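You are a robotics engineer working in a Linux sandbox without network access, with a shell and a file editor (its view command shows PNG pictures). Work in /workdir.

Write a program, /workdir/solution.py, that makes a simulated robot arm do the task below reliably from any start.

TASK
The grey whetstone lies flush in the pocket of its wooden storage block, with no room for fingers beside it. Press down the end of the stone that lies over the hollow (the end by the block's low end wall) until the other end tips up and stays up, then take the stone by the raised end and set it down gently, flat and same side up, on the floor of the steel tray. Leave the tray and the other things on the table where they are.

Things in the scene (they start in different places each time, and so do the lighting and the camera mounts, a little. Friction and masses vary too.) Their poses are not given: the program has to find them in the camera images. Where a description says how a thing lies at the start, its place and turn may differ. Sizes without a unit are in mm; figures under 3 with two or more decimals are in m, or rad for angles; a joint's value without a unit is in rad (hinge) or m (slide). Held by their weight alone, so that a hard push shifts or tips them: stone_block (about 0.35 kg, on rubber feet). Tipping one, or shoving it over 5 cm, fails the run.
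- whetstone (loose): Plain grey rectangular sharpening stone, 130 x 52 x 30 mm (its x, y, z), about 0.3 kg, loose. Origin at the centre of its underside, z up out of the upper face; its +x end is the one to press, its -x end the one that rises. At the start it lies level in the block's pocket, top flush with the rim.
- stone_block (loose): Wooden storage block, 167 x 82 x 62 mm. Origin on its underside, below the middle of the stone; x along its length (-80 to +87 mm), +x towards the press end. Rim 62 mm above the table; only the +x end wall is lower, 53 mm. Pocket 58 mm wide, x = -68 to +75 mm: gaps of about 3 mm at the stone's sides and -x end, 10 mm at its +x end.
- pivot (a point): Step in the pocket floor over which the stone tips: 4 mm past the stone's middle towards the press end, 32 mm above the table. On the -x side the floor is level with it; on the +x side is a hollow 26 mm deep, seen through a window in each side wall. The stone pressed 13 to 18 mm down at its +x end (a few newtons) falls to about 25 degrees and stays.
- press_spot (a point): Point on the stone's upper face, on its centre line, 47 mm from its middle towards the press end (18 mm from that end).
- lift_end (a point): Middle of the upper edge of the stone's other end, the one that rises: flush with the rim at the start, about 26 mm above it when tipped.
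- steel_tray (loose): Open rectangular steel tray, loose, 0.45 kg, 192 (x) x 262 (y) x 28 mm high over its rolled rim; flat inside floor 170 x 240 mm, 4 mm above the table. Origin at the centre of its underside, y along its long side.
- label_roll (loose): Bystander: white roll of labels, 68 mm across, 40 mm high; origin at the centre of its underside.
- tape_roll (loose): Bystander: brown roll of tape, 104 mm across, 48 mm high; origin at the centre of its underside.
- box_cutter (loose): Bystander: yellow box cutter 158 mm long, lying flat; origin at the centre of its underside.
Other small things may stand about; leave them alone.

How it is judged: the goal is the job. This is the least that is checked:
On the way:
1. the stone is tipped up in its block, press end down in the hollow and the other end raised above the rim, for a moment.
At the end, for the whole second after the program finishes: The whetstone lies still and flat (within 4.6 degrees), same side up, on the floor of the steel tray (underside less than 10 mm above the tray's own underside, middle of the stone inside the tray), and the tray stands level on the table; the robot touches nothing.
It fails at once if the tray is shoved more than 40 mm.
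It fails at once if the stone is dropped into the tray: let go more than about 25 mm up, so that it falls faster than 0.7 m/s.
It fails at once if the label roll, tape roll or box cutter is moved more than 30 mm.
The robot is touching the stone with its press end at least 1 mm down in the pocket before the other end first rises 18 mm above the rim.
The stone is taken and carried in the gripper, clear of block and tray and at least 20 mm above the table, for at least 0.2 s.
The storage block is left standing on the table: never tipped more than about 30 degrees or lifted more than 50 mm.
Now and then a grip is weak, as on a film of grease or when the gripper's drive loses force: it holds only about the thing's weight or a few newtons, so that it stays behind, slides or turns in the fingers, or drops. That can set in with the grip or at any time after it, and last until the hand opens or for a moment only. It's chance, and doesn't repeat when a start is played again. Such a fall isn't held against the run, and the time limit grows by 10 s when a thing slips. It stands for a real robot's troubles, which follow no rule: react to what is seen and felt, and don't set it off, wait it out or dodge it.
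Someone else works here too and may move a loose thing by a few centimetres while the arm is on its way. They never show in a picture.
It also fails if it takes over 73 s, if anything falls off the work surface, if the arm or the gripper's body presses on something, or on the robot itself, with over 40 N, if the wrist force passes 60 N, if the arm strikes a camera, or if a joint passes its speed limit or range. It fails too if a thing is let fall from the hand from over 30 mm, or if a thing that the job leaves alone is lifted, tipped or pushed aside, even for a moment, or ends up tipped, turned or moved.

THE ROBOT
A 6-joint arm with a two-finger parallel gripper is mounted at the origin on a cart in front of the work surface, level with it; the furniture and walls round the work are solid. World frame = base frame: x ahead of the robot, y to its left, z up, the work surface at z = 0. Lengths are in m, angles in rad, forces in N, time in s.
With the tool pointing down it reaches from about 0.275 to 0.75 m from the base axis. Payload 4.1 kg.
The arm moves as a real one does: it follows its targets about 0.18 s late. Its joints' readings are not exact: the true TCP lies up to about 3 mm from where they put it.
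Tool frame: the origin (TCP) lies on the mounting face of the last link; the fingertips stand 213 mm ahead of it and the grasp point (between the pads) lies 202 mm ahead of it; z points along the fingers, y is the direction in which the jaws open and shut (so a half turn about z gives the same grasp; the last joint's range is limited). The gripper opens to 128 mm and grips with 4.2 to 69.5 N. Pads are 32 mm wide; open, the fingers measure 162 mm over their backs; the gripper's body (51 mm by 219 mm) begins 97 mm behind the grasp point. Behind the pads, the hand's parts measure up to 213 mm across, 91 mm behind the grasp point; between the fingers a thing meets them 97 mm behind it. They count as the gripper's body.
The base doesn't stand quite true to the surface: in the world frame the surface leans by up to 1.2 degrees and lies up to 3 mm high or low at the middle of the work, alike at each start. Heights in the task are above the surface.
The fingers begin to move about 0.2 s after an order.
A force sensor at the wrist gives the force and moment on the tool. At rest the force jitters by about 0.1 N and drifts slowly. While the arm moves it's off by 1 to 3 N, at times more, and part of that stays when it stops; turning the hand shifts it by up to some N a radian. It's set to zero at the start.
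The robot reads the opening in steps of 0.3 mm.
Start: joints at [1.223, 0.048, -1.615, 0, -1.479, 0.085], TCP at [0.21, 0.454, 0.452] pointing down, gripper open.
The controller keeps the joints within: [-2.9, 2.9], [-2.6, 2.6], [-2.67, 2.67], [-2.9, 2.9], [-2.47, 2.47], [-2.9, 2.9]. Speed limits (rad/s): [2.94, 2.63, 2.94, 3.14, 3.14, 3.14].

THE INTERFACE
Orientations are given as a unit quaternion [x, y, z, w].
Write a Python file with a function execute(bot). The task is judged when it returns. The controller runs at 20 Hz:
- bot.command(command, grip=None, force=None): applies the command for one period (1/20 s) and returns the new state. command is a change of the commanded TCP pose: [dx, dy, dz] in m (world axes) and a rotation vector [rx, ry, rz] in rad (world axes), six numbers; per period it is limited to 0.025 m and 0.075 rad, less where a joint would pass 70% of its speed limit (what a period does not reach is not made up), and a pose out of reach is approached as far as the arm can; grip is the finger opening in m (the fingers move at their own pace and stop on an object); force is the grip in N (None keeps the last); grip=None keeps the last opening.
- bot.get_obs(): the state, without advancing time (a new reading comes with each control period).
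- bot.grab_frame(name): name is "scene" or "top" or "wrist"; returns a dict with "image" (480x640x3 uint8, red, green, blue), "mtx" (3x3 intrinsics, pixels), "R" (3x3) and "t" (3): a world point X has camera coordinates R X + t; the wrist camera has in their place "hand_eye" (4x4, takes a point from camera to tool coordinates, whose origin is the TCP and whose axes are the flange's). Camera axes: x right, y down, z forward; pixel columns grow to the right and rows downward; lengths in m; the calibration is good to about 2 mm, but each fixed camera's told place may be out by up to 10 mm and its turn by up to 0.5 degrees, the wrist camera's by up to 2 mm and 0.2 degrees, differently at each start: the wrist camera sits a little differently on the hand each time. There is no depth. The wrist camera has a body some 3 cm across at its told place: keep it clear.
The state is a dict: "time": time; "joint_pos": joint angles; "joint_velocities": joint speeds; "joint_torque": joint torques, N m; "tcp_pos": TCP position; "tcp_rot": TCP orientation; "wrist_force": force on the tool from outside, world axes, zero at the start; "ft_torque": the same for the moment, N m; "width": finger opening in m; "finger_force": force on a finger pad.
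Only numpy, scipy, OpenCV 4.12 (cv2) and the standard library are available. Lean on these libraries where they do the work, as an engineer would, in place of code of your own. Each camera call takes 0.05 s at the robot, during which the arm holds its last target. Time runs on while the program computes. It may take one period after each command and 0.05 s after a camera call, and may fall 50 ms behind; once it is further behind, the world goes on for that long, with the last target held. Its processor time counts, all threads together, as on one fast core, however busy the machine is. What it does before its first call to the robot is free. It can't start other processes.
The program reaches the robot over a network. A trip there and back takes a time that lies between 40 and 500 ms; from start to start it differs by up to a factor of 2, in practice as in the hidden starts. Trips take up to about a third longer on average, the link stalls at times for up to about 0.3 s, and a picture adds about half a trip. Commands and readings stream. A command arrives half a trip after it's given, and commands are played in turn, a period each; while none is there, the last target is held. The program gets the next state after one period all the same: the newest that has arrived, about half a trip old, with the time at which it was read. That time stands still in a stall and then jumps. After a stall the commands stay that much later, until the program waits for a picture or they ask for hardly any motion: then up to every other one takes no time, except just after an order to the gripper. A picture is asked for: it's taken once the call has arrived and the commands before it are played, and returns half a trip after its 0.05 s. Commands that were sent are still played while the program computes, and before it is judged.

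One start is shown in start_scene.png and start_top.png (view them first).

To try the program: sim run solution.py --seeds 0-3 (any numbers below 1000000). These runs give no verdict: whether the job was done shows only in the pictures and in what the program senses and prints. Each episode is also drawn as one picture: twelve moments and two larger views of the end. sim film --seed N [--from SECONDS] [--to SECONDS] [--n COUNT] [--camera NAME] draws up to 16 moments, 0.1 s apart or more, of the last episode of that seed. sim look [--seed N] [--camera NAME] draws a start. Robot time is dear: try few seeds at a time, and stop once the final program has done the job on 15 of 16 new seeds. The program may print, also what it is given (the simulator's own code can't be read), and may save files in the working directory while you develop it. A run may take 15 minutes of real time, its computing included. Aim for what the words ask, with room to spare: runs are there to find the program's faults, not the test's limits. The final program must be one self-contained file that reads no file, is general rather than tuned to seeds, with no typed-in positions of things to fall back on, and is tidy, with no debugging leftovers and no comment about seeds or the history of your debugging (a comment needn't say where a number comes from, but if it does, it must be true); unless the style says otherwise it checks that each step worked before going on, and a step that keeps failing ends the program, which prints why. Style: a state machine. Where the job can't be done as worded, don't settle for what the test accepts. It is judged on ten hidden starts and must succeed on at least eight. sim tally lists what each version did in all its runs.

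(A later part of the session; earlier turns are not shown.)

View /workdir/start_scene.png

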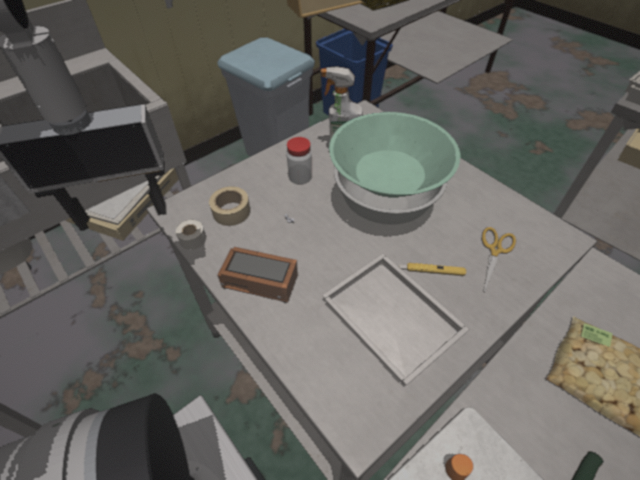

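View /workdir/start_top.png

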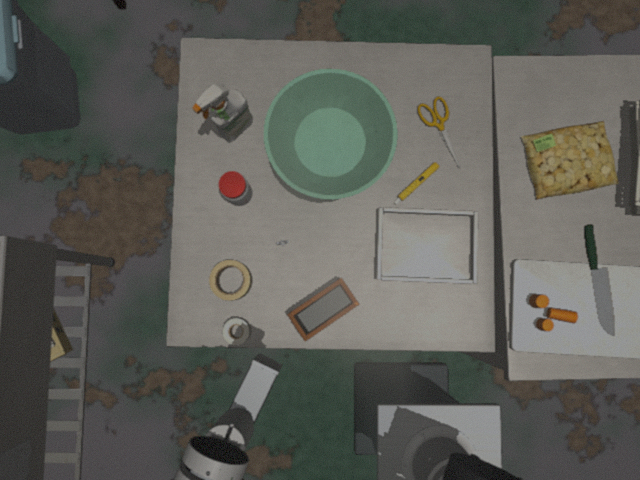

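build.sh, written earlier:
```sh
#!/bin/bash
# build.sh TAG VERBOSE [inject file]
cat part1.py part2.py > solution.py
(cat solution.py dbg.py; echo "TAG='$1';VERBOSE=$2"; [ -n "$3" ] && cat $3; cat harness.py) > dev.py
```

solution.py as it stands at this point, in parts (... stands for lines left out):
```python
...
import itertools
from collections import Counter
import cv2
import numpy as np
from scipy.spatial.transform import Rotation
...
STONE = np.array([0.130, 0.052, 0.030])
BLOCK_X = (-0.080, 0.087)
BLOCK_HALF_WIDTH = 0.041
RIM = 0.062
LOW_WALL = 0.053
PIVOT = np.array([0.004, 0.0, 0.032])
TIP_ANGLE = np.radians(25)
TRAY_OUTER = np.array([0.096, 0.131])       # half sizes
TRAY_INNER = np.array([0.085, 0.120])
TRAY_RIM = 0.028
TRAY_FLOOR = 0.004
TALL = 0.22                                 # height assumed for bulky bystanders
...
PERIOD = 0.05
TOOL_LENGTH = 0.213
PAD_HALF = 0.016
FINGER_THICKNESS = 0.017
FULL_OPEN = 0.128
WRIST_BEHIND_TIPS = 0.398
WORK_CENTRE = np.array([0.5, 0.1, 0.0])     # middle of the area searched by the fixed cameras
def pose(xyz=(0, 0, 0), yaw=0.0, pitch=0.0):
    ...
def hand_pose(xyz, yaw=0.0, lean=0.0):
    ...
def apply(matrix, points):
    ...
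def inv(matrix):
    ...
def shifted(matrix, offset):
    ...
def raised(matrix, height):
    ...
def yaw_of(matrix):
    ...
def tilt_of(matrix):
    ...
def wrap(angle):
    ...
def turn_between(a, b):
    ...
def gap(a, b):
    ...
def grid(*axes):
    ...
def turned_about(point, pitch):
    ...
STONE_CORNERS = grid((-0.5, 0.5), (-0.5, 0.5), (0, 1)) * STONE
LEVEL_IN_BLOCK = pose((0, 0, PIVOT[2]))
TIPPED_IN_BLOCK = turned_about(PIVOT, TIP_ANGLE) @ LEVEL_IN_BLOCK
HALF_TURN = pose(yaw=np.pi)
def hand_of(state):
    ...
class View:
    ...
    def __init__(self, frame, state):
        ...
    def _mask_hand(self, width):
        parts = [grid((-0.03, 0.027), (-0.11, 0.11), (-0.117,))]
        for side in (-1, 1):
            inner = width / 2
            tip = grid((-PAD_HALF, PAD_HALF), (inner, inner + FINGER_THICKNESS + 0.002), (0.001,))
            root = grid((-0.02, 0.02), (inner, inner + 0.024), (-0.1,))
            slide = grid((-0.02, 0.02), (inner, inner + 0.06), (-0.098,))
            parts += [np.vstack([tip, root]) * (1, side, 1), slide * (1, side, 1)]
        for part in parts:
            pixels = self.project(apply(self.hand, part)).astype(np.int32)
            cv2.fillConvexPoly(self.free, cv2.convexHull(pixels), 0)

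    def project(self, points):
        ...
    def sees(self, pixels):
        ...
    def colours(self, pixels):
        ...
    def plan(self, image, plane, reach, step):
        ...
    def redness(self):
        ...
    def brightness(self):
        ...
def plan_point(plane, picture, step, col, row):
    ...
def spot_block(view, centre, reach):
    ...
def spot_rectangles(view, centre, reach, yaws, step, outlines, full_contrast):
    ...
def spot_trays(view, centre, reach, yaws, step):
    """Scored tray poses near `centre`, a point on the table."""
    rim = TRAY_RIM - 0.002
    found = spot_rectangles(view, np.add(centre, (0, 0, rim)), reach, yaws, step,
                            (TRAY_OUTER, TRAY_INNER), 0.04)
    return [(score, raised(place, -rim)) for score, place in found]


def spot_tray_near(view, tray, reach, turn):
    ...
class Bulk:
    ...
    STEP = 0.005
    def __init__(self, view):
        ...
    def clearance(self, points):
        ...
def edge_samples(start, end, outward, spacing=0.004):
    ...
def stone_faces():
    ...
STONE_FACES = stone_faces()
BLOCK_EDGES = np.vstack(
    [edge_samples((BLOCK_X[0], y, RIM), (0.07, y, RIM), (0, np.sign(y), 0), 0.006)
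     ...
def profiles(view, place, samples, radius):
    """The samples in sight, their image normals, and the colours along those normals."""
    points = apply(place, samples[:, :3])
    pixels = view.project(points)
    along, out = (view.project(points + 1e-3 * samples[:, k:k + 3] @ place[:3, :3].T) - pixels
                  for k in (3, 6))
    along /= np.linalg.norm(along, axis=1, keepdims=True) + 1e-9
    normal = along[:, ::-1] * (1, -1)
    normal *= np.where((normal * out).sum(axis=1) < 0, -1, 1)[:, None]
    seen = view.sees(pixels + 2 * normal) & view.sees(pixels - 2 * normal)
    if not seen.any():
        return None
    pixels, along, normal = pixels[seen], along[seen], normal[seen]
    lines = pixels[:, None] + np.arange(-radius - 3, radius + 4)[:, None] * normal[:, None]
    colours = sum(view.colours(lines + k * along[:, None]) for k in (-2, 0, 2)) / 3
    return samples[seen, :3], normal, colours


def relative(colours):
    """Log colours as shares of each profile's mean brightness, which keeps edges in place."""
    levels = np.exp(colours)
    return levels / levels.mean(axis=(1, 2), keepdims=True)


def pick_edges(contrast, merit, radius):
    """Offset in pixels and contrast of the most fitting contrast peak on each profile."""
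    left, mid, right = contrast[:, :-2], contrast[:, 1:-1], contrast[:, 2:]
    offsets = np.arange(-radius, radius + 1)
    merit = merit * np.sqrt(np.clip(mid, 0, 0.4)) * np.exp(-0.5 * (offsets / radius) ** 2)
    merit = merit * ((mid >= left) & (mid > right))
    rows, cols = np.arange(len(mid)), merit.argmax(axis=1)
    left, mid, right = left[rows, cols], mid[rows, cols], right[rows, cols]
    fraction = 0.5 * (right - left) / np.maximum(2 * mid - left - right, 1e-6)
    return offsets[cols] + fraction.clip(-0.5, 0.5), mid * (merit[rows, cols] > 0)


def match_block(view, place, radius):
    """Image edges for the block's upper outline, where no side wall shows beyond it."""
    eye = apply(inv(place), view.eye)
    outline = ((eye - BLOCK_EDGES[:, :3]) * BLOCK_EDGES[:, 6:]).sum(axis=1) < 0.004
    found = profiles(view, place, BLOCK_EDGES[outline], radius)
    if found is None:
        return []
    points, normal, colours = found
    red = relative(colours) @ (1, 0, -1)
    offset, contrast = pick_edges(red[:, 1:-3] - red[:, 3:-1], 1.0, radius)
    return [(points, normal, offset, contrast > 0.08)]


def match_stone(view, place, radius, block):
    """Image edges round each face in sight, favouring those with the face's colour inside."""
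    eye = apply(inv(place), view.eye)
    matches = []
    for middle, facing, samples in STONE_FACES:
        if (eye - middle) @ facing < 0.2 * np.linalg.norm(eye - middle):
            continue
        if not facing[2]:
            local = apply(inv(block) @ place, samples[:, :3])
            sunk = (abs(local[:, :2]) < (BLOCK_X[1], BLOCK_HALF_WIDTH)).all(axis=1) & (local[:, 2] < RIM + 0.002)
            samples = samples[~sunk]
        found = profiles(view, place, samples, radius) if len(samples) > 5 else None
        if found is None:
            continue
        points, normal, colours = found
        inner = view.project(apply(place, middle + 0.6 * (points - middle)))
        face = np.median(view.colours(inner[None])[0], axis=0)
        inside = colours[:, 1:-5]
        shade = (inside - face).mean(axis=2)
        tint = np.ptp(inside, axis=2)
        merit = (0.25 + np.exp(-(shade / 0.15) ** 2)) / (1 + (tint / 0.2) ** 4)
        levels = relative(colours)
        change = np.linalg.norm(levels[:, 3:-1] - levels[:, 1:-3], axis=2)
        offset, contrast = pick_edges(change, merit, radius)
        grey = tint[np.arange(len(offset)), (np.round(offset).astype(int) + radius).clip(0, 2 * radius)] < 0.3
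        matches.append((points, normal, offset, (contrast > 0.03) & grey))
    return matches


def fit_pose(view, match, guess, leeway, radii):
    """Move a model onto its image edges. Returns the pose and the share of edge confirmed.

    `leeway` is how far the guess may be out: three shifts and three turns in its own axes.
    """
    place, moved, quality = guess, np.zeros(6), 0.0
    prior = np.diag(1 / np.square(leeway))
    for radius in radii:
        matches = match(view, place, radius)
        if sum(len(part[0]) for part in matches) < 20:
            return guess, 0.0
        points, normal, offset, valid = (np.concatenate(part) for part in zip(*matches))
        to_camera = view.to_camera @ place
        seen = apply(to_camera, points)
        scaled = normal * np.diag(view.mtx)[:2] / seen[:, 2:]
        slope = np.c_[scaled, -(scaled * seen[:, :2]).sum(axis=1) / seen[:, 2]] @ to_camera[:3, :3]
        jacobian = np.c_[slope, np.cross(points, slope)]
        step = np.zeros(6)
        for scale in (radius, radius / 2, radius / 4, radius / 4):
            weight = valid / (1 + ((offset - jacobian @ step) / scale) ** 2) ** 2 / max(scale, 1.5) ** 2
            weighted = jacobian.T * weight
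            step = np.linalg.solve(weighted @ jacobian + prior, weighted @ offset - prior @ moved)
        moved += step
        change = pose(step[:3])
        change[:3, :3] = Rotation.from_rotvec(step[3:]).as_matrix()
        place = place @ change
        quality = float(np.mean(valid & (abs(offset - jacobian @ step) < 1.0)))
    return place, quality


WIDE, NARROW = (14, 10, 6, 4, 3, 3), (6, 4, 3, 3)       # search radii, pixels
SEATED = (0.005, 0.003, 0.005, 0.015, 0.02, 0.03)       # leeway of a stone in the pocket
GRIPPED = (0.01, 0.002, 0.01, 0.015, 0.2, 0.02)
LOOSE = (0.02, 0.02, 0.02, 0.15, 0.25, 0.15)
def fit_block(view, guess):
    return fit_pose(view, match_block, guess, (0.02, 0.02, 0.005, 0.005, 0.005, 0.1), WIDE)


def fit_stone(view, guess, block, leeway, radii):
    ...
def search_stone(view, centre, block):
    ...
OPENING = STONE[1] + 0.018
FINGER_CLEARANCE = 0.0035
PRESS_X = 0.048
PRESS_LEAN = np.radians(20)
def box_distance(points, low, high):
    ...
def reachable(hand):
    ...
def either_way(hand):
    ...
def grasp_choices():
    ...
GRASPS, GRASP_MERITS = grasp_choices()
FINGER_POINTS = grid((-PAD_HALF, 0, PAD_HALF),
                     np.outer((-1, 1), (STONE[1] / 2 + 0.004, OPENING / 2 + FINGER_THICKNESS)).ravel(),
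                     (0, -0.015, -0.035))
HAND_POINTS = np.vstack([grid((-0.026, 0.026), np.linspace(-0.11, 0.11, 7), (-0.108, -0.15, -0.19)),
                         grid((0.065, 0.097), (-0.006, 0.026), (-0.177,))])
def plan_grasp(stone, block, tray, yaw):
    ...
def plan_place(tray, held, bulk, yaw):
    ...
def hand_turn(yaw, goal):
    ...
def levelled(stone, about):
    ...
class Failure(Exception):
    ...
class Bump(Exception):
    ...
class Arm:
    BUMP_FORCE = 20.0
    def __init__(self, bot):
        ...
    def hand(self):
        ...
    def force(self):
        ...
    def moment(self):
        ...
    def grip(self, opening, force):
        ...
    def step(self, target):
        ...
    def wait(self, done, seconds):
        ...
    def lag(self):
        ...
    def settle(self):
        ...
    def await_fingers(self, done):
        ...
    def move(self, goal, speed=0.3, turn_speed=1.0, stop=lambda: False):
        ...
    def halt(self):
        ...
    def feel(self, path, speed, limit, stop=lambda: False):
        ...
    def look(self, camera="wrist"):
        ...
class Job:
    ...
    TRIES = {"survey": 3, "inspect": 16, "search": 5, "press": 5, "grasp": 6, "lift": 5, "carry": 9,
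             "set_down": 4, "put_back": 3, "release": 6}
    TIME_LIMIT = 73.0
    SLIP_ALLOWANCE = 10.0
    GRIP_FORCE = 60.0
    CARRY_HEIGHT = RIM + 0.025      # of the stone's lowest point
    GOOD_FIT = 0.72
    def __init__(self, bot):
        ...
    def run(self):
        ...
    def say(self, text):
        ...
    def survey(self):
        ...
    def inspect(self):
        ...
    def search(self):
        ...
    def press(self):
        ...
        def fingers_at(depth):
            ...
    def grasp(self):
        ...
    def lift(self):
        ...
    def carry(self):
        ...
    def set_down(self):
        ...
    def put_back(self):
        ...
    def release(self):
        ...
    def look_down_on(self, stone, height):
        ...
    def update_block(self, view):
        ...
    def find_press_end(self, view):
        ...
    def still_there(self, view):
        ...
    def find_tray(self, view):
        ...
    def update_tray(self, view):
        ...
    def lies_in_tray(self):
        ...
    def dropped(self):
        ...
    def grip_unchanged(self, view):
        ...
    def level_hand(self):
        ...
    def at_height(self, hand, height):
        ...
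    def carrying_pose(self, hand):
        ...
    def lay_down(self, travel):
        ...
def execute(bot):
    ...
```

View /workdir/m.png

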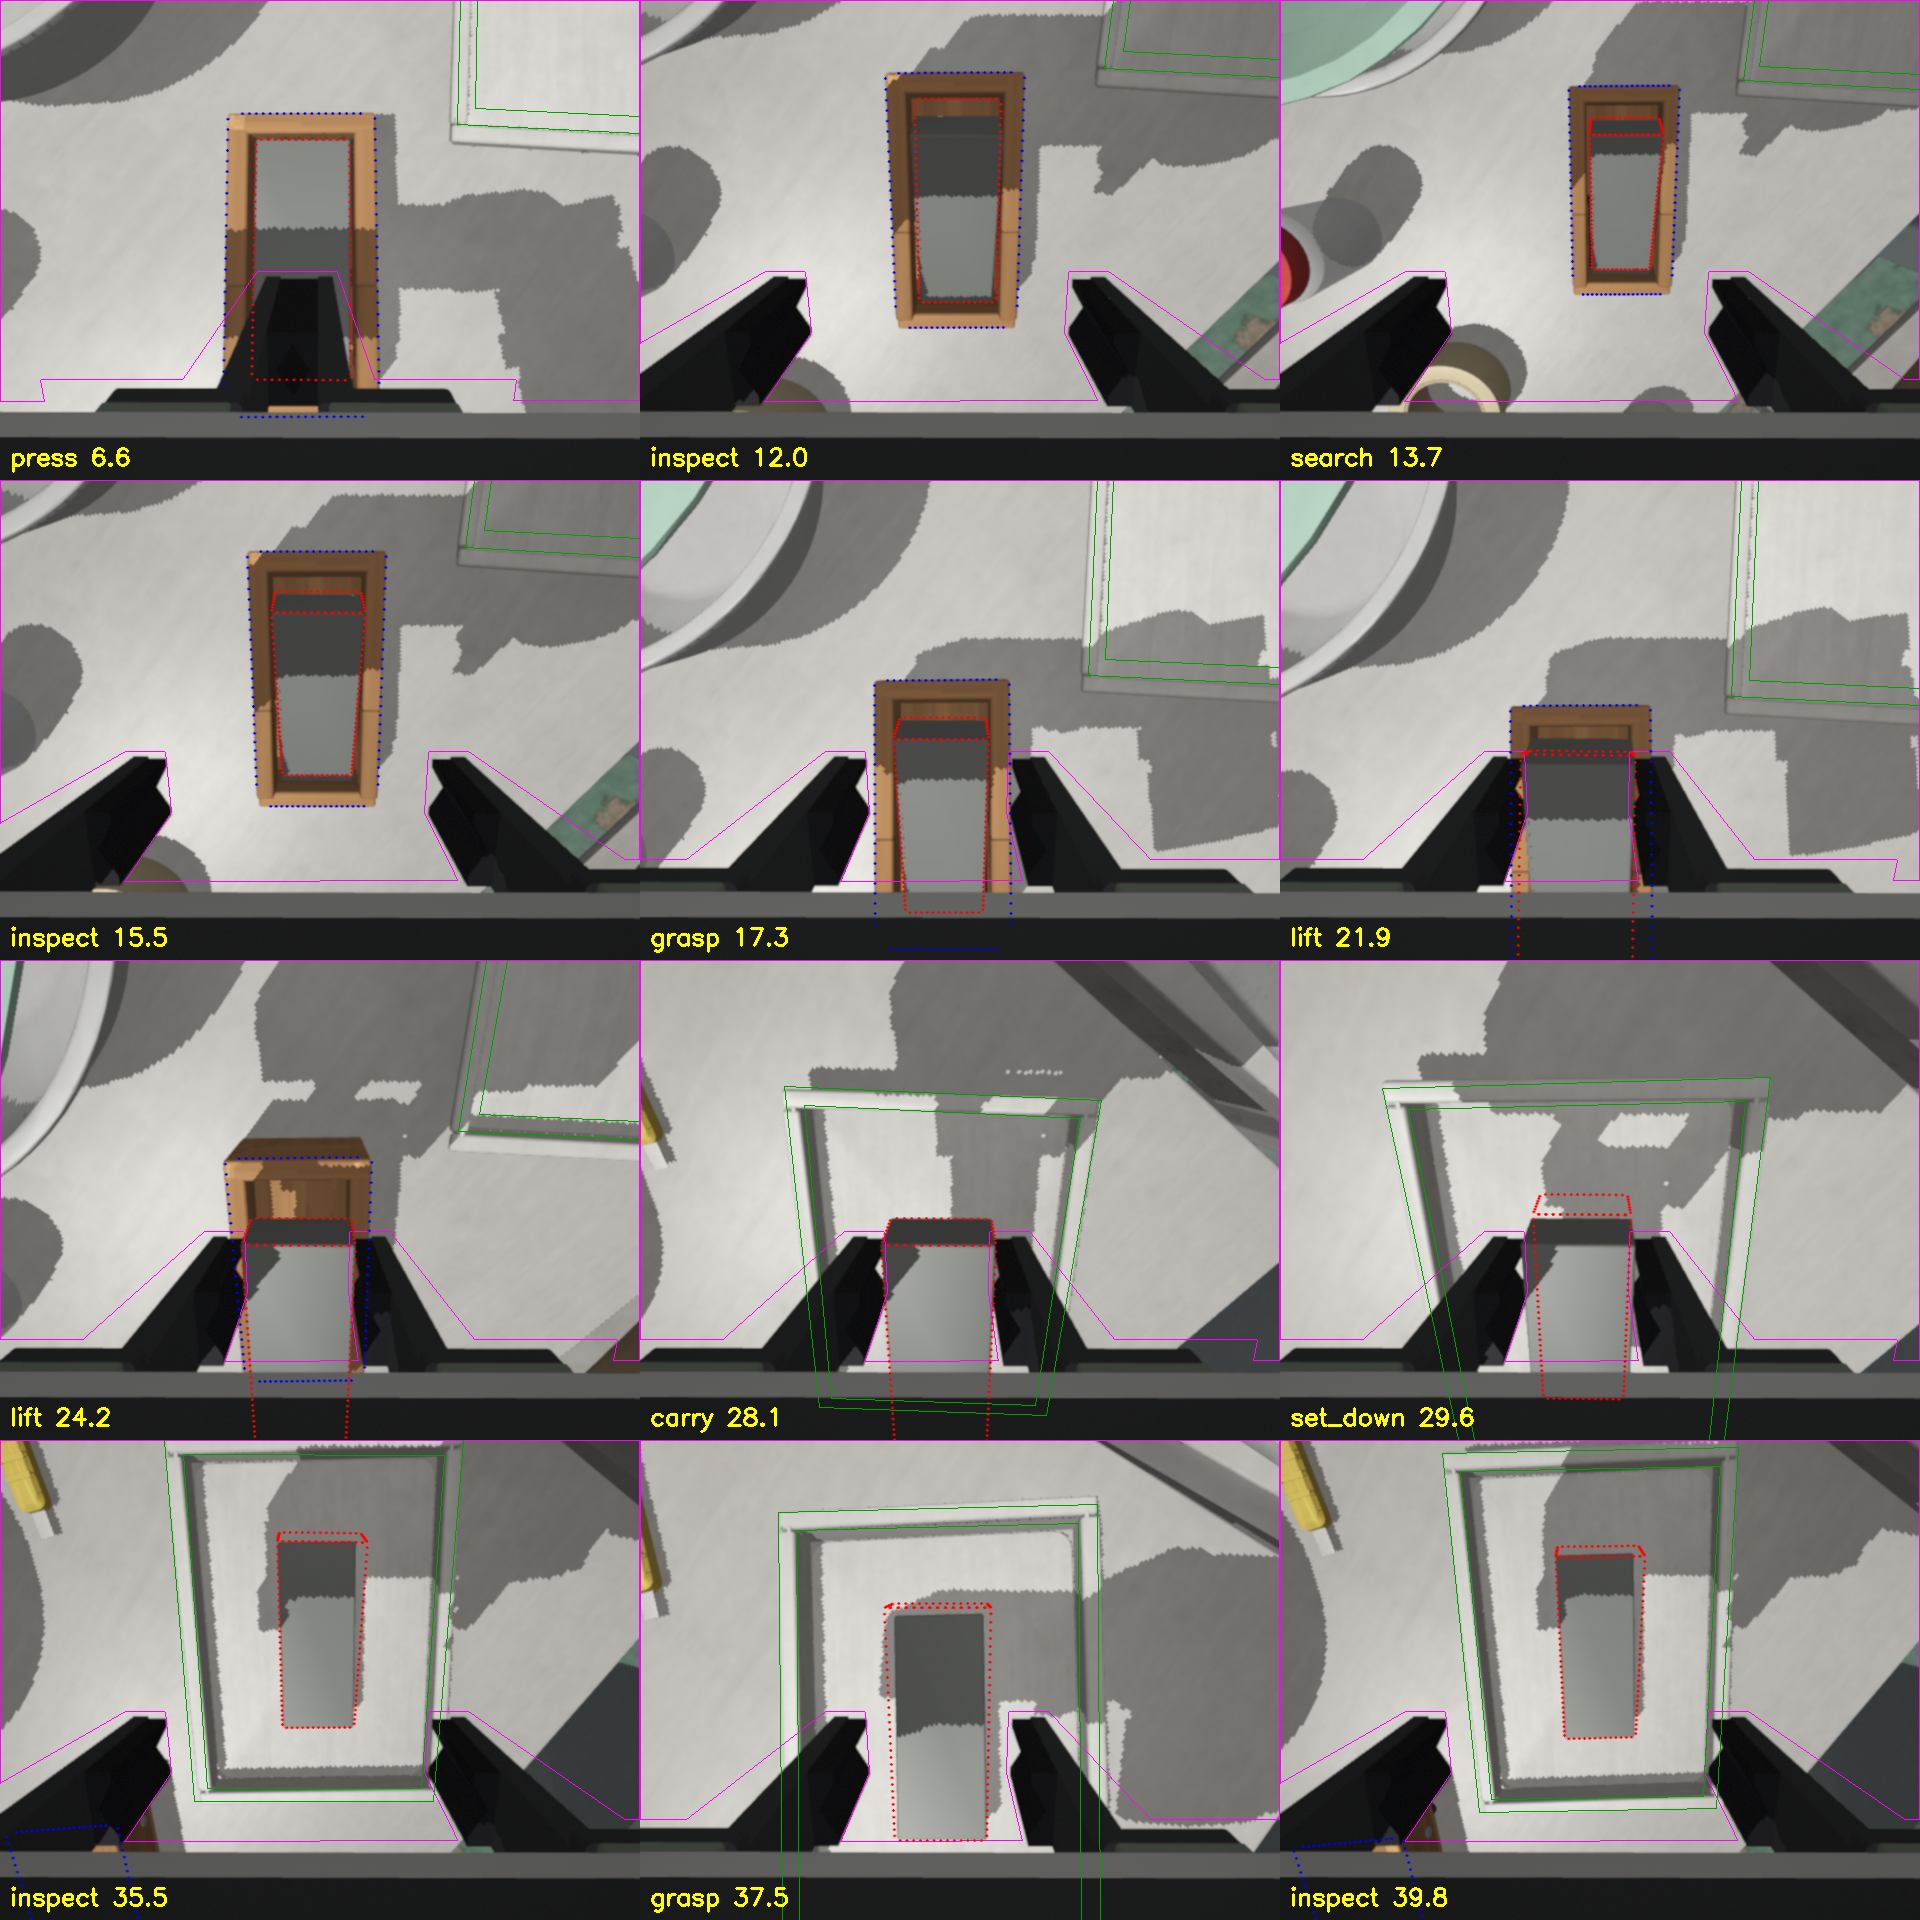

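```bash
cd /workdir; cp d/r_30931_a.pkl d/s2.pkl; python3 - <<'E'
s=open('part1.py').read()
a=s.index('def match_stone('); b=s.index('def fit_pose(')
s=s[:a]+'''def match_stone(view, place, radius, block):
    """Image edges round each face in sight, favouring those with the face's colour inside.

    Shadows on the table can be as dark as the stone, but they differ a little in tint.
    """
    eye = apply(inv(place), view.eye)
    matches = []
    for middle, facing, samples in STONE_FACES:
        if (eye - middle) @ facing < 0.15 * np.linalg.norm(eye - middle):
            continue
        if not facing[2]:
            local = apply(inv(block) @ place, samples[:, :3])
            over_block = (abs(local[:, :2]) < (BLOCK_X[1], BLOCK_HALF_WIDTH)).all(axis=1)
            samples = samples[~over_block | (local[:, 2] > RIM + 0.002)]
        found = profiles(view, place, samples, radius)
        if found is None:
            continue
        samples, normal, colours = found
        points, outward = samples[:, :3], samples[:, 6:]
        face = view.colours(view.project(apply(place, points - 0.013 * outward))[:, None])
        inside = colours[:, 1:-5]
        unlike = ((inside - face).mean(axis=2) / 0.07) ** 2 + ((inside - face) @ (1, -1, 0) / 0.025) ** 2
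        grey = np.ptp(inside, axis=2) < 0.3
        levels = relative(colours)
        jump = levels[:, 3:-1] - levels[:, 1:-3]
        change = np.hypot(np.linalg.norm(jump, axis=2), 3 * jump @ (1, -1, 0))
        offset, contrast = pick_edges(change, grey * (0.1 + np.exp(-unlike)), radius, 0.03)
        crease = ((eye - points) * outward).sum(axis=1) > 0     # may not show when in shade
        matches.append((points, normal, offset, contrast > 0, (contrast > 0) | ~crease))
    return matches


'''+s[b:]
s=s.replace("return samples[seen, :3], normal, colours","return samples[seen], normal, colours")
s=s.replace('''    points, normal, colours = found
    red =''','''    samples, normal, colours = found
    red =''')
s=s.replace('''red[:, 3:-1], 1.0, radius)
    return [(points, normal, offset, contrast > 0.08)]''','''red[:, 3:-1], 1.0, radius, 0.08)
    return [(samples[:, :3], normal, offset, contrast > 0, np.ones(len(offset), bool))]''')
s=s.replace("def pick_edges(contrast, merit, radius):","def pick_edges(contrast, merit, radius, least):")
s=s.replace('"""Offset in pixels and contrast of the most fitting contrast peak on each profile."""','"""Offset in pixels and contrast (0 if none) of the most fitting peak on each profile."""')
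s=s.replace("np.sqrt(np.clip(mid, 0, 0.4))","np.sqrt(np.clip(mid, 0, 5 * least))")
s=s.replace("((mid >= left) & (mid > right))","((mid >= left) & (mid > right) & (mid > least))")
s=s.replace("points, normal, offset, valid = (","points, normal, offset, valid, counted = (")
s=s.replace("quality = float(np.mean(valid & (abs(offset - jacobian @ step) < 1.0)))","quality = float(np.sum(valid & (abs(offset - jacobian @ step) < 1.0)) / max(counted.sum(), 20))")
s=s.replace("    points = apply(place, samples[:, :3])\n    pixels","    points = apply(place, samples[:, :3])\n    pixels")
s=s.replace("inner = width / 2\n","inner = width / 2 + 0.003\n").replace("inner + FINGER_THICKNESS + 0.002","inner + FINGER_THICKNESS").replace("inner + 0.024","inner + 0.021")
s=s.replace("(0.02, 0.02, 0.005, 0.005, 0.005, 0.1)","(0.02, 0.02, 0.005, 0.01, 0.02, 0.1)")
s=s.replace("(TRAY_OUTER, TRAY_INNER), 0.04)","(TRAY_OUTER, TRAY_INNER), 13 * step)")
open('part1.py','w').write(s)
E
./build.sh a 1
cat > t5.py <<'E'
exec(open('solution.py').read()); exec(open('dbg.py').read())
import pickle,time
np.set_printoptions(suppress=True)
L,F=pickle.load(open('d/s2.pkl','rb')); F=[x for x in F if x['n']=='wrist']
rng=np.random.default_rng(0)
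blk=F[0]['block']
T=pose((.4945,.0595,.004),np.radians(124.1))
for i,x in enumerate(F):
    v=View(x['f'],x['o'])
    if i>=9:
        s,q=fit_stone(v,T,blk,LOOSE,WIDE); ok=0
        for k in range(20):
            g=T@pose(rng.normal(0,.004,3),rng.normal(0,.05),rng.normal(0,.05)); s2,q2=fit_stone(v,g,blk,LOOSE,WIDE); ok+=gap(s,s2)<.003
        t=time.time(); s3,q3=search_stone(v,(.51,.09,0),blk)
        print(i,x['state'],desc(s),round(q,2),'conv',ok,'search',desc(s3),round(q3,2),round(time.time()-t,2))
    elif i<5:
        b,qb=fit_block(v,blk); print(i,x['state'],desc(b),qb)
        for g in (LEVEL_IN_BLOCK,TIPPED_IN_BLOCK):
          for lw in (SEATED,LOOSE):
            s,q=fit_stone(v,b@g,b,lw,WIDE); print('    ',desc(s),round(q,2))
    else:
        h=F[4]['held'] if F[4]['held'] is not None else F[5]['held']
        s,q=fit_stone(v,v.hand@h,blk,GRIPPED,NARROW); print(i,x['state'],desc(inv(v.hand)@s),round(q,2))
    if i in(7,8,9):
        tr=pose((.495,.059,0),np.radians(35))
        for d in ((0,0),(.03,.03),(-.04,0),(0,-.04)):
            r=spot_trays(v,tr[:3,3]+(*d,0),.07,yaw_of(tr)+np.radians(np.arange(-20,21,2)),.002); print('   tray',round(r[0][0],2),desc(r[0][1]),[round(a,2) for a,b in r if gap(b,r[0][1])>.015][:1])
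E
python3 t5.py; python3 t2.py | grep -v tipped
```

```text
0 inspect [522.3 337.1  -1.2] ypr [128.8  -1.3   0. ] 1.0
     [522.3 336.7  32.1] ypr [128.3  -1.3   0. ] 1.0
     [522.3 336.7  32.1] ypr [128.3  -1.4  -0.1] 1.0
     [519.5 340.6  34.1] ypr [126.7  23.4  -1.1] 0.58
     [522.4 336.7  32.2] ypr [128.3  -1.2  -0.2] 1.0
1 press [522.6 335.7  -2.3] ypr [128.9  -0.3   0. ] 1.0
     [522.4 335.5  30.6] ypr [128.5  -0.3   0. ] 1.0
     [522.2 335.6  30.8] ypr [128.5  -0.7   0.1] 1.0
     [522.7 334.8  29.9] ypr [130.4  24.7   0.6] 0.66
     [522.5 335.3  30.3] ypr [128.5   0.5   0.1] 1.0
2 inspect [522.3 337.3  -0.9] ypr [128.9  -1.3   0. ] 1.0
     [525.5 334.3  28.7] ypr [130.6  -1.1   0.1] 0.42
     [525.  333.9  35.4] ypr [128.4  19.3  -0.5] 0.76
     [522.2 337.1  32.2] ypr [128.4  25.2  -0.2] 0.91
     [522.5 336.8  33.1] ypr [128.3  25.6  -0.3] 0.89
3 search [522.3 337.2  -1.6] ypr [128.8  -1.1  -0.1] 1.0
     [524.1 334.8  29.2] ypr [128.6  -1.1  -0.1] 0.49
     [521.6 336.5  30.5] ypr [128.8  25.3   0.8] 0.9
     [521.7 336.8  30. ] ypr [128.8  25.1   0.1] 0.9
     [521.8 336.4  31.2] ypr [128.8  25.5   0.7] 0.9
4 inspect [522.2 337.1  -1.2] ypr [128.9  -1.2   0.1] 1.0
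     [525.4 333.8  29.3] ypr [129.5  -1.2   0.1] 0.33
     [525.  333.8  35.5] ypr [128.4  19.4  -0.7] 0.76
     [522.1 336.9  32.1] ypr [128.4  25.3  -0.3] 0.92
     [522.5 336.7  33.1] ypr [128.3  25.7  -0.7] 0.9
5 grasp [-47.8  -2.   30.7] ypr [ 180.    -8.  -179.8] 0.49
6 lift [-46.7   0.6  26.1] ypr [-179.6   -6.7 -179.9] 0.97
7 lift [-46.4   0.6  26.6] ypr [-179.6   -7.6 -179.9] 0.94
   tray 0.43 [494.5  56.2   0. ] ypr [35.  0.  0.] [0.41]
   tray 0.43 [494.7  55.6   0. ] ypr [35.  0.  0.] [0.41]
   tray 0.43 [495.   57.7   0. ] ypr [35.  0.  0.] [0.41]
   tray 0.43 [495.8  56.2   0. ] ypr [35.  0.  0.] [0.41]
8 carry [-46.6   0.5  26.4] ypr [-179.5   -7.3 -179.9] 0.88
   tray 0.52 [500.2  48.    0. ] ypr [35.  0.  0.] [0.47]
   tray 0.55 [595.7  95.5   0. ] ypr [15.  0.  0.] [0.53]
   tray 0.54 [503.5  49.    0. ] ypr [35.  0.  0.] [0.47]
   tray 0.54 [503.2  49.1   0. ] ypr [35.  0.  0.] [0.47]
9 set_down [495.3  56.3  37.8] ypr [124.4  -4.6   1.6] 0.46 conv 9 search [552.7 -36.5  58.9] ypr [35.9  6.6  1.9] 0.63 0.29
   tray 0.53 [493.4  57.9   0. ] ypr [35.  0.  0.] [0.46]
   tray 0.52 [496.8  59.5   0. ] ypr [35.  0.  0.] [0.47]
   tray 0.54 [496.6  58.8   0. ] ypr [35.  0.  0.] [0.47]
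   tray 0.53 [496.3  59.    0. ] ypr [35.  0.  0.] [0.46]
10 inspect [494.1  59.1   3.8] ypr [124.4  -0.7  -0.1] 0.78 conv 20 search [436.8  50.3  51.2] ypr [123.8  -5.4  -2.1] 0.8 0.26
11 grasp [490.7  55.8   6.9] ypr [123.7   2.3   8.4] 0.98 conv 19 search [489.8  55.2   8.9] ypr [123.6   3.2  10.3] 1.0 0.22
12 inspect [493.2  60.5   0.9] ypr [124.8  -5.7   0.7] 0.82 conv 20 search [535.9 -17.7  63.5] ypr [34.4  2.   3.8] 0.92 0.24
13 search [493.9  62.3  -2.8] ypr [124.6  -4.3  -1.4] 0.91 conv 20 search [493.8  62.8  -3. ] ypr [124.5  -5.8  -1.9] 0.91 0.24
14 inspect [493.5  61.3   0.1] ypr [124.9  -6.6  -0.7] 0.82 conv 20 search [536.7 -18.3  64.6] ypr [34.5  2.6  3.7] 0.9 0.24
15 search [493.6  62.5  -3.1] ypr [124.5  -5.   -1.6] 0.9 conv 20 search [493.7  63.2  -3.3] ypr [124.5  -6.6  -2.6] 0.9 0.24
16 inspect [493.1  60.7   0.4] ypr [124.8  -5.7   0.6] 0.84 conv 20 search [536.4 -18.9  64.7] ypr [34.4  3.2  3.4] 0.9 0.24
17 search [493.7  61.9  -2.8] ypr [124.5  -3.3  -1.7] 0.92 conv 20 search [493.3  62.2  -3.3] ypr [124.4  -4.6  -1.5] 0.93 0.24
18 inspect [493.1  60.9   0.3] ypr [124.9  -6.4   0.2] 0.87 conv 20 search [536.9 -17.8  63.7] ypr [34.6  2.2  3.5] 0.9 0.31
19 search [494.   61.3  -1.5] ypr [124.4  -2.   -1.5] 0.94 conv 20 search [494.1  61.4  -1.6] ypr [124.4  -2.2  -1.7] 0.94 0.29
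20 inspect [493.1  60.9   0.2] ypr [124.8  -6.4   0.2] 0.86 conv 20 search [536.9 -18.1  63.5] ypr [34.6  2.   3.1] 0.89 0.24
top [505.2 224.9   0. ] ypr [121.   0.   0.]
bulk 0.018020153045654297 6083 0.03999999910593033
[515.9 227.1   0. ] ypr [121.   0.   0.]
view [514.6 230.2  -4.1] ypr [-59.1  -0.4   0. ] 0.99 | stone [516.5 225.   32. ] ypr [-59.5  -0.1  -0. ] 0.93 rel [ 5.7 -1.  36.1] ypr [-0.4  0.2 -0.1] 0.011
view [516.3 226.5  -1.8] ypr [121.   -0.8   0.2] 1.0 | stone [516.3 225.3  31.7] ypr [120.6  -0.9   0.2] 0.93 rel [-0.6  0.8 33.5] ypr [-0.5 -0.1  0. ] 0.01
hover [514.3 230.2  -2. ] ypr [-59.    0.3  -0. ] 0.98 | stone [516.8 224.8  30.7] ypr [-59.6   0.3  -0. ] 0.96 rel [ 5.7 -0.7 32.7] ypr [-0.5  0.   0. ] 0.01
hover [516.8 226.   -1.9] ypr [121.   -0.4   0. ] 0.99 | stone [516.8 224.8  30.6] ypr [120.4  -0.4   0. ] 0.96 rel [-0.8  0.6 32.6] ypr [-0.5  0.  -0. ] 0.01
tilt [513.2 230.7  -3.1] ypr [-59.1   0.1  -0. ] 1.0 | stone [516.2 224.6  30.1] ypr [-59.6   0.1  -0. ] 1.0 rel [ 6.7 -0.7 33.2] ypr [-0.5  0.   0. ] 0.009
tilt [516.3 225.5  -3.1] ypr [120.9  -0.1   0. ] 1.0 | stone [516.2 224.6  30.1] ypr [120.4  -0.1   0. ] 1.0 rel [-0.7  0.7 33.2] ypr [-0.6  0.  -0. ] 0.009
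tray 1.0 [434. -50.   0.] ypr [90.  0.  0.] 0.1923384666442871
('start', 'scene') 0.9915060163636314 [440. -52.   0.] ypr [90.  0.  0.] 0.03020787239074707
('tray', 'wrist') 0.7527186773318998 [446. -46.   0.] ypr [90.  0.  0.] 0.0317080020904541
('tray', 'scene') 0.9569435161300079 [440. -52.   0.] ypr [90.  0.  0.] 0.03000807762145996
top [413.6 412.4   0. ] ypr [122.8   0.    0. ]
bulk 0.016514301300048828 5338 0.054999999701976776
[414.8 409.7   0. ] ypr [123.4   0.    0. ]
view [413.3 411.8  -0.4] ypr [-57.  -0.   0.] 0.99 | stone [416.3 408.3  34.9] ypr [-57.2   0.3  -0.1] 1.0 rel [ 4.6  0.6 35.3] ypr [-0.1  0.3 -0.1] 0.011
view [415.2 408.4   1.9] ypr [123.   -1.3   0.1] 1.0 | stone [416.1 408.6  34.5] ypr [122.9  -1.4   0.2] 1.0 rel [ 0.4 -0.7 32.6] ypr [-0.1 -0.2  0.1] 0.01
hover [413.2 411.4   1.6] ypr [-57.    0.6  -0. ] 0.97 | stone [416.6 407.7  33.7] ypr [-57.2   0.7  -0. ] 0.99 rel [ 4.6  0.8 32.1] ypr [-0.2  0.1 -0. ] 0.009
hover [415.9 407.4   1.6] ypr [123.   -0.6   0. ] 0.99 | stone [416.6 407.7  33.6] ypr [122.8  -0.7   0. ] 0.99 rel [ 0.1 -0.8 32.1] ypr [-0.2 -0.1  0. ] 0.009
tilt [411.9 412.7   0.6] ypr [-57.    0.3  -0. ] 1.0 | stone [415.7 408.1  33.5] ypr [-57.2   0.4  -0. ] 0.91 rel [ 5.7  0.7 32.9] ypr [-0.1  0.1 -0. ] 0.009
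tilt [415.2 407.7   0.6] ypr [122.9  -0.4   0. ] 1.0 | stone [415.7 408.1  33.4] ypr [122.8  -0.5   0. ] 0.91 rel [ 0.3 -0.7 32.8] ypr [-0.1 -0.1  0. ] 0.009
tray 0.9285608181349316 [496.8  46.4   0. ] ypr [60.  0.  0.] 0.22287368774414062
('start', 'scene') 0.9701610138361 [490.7  19.9   0. ] ypr [60.  0.  0.] 0.043684959411621094
('tray', 'wrist') 0.6133698271591164 [512.6  25.8   0. ] ypr [60.  0.  0.] 0.0466008186340332
('tray', 'scene') 0.9219909033016777 [491.5  19.1   0. ] ypr [58.  0.  0.] 0.033949851989746094
```

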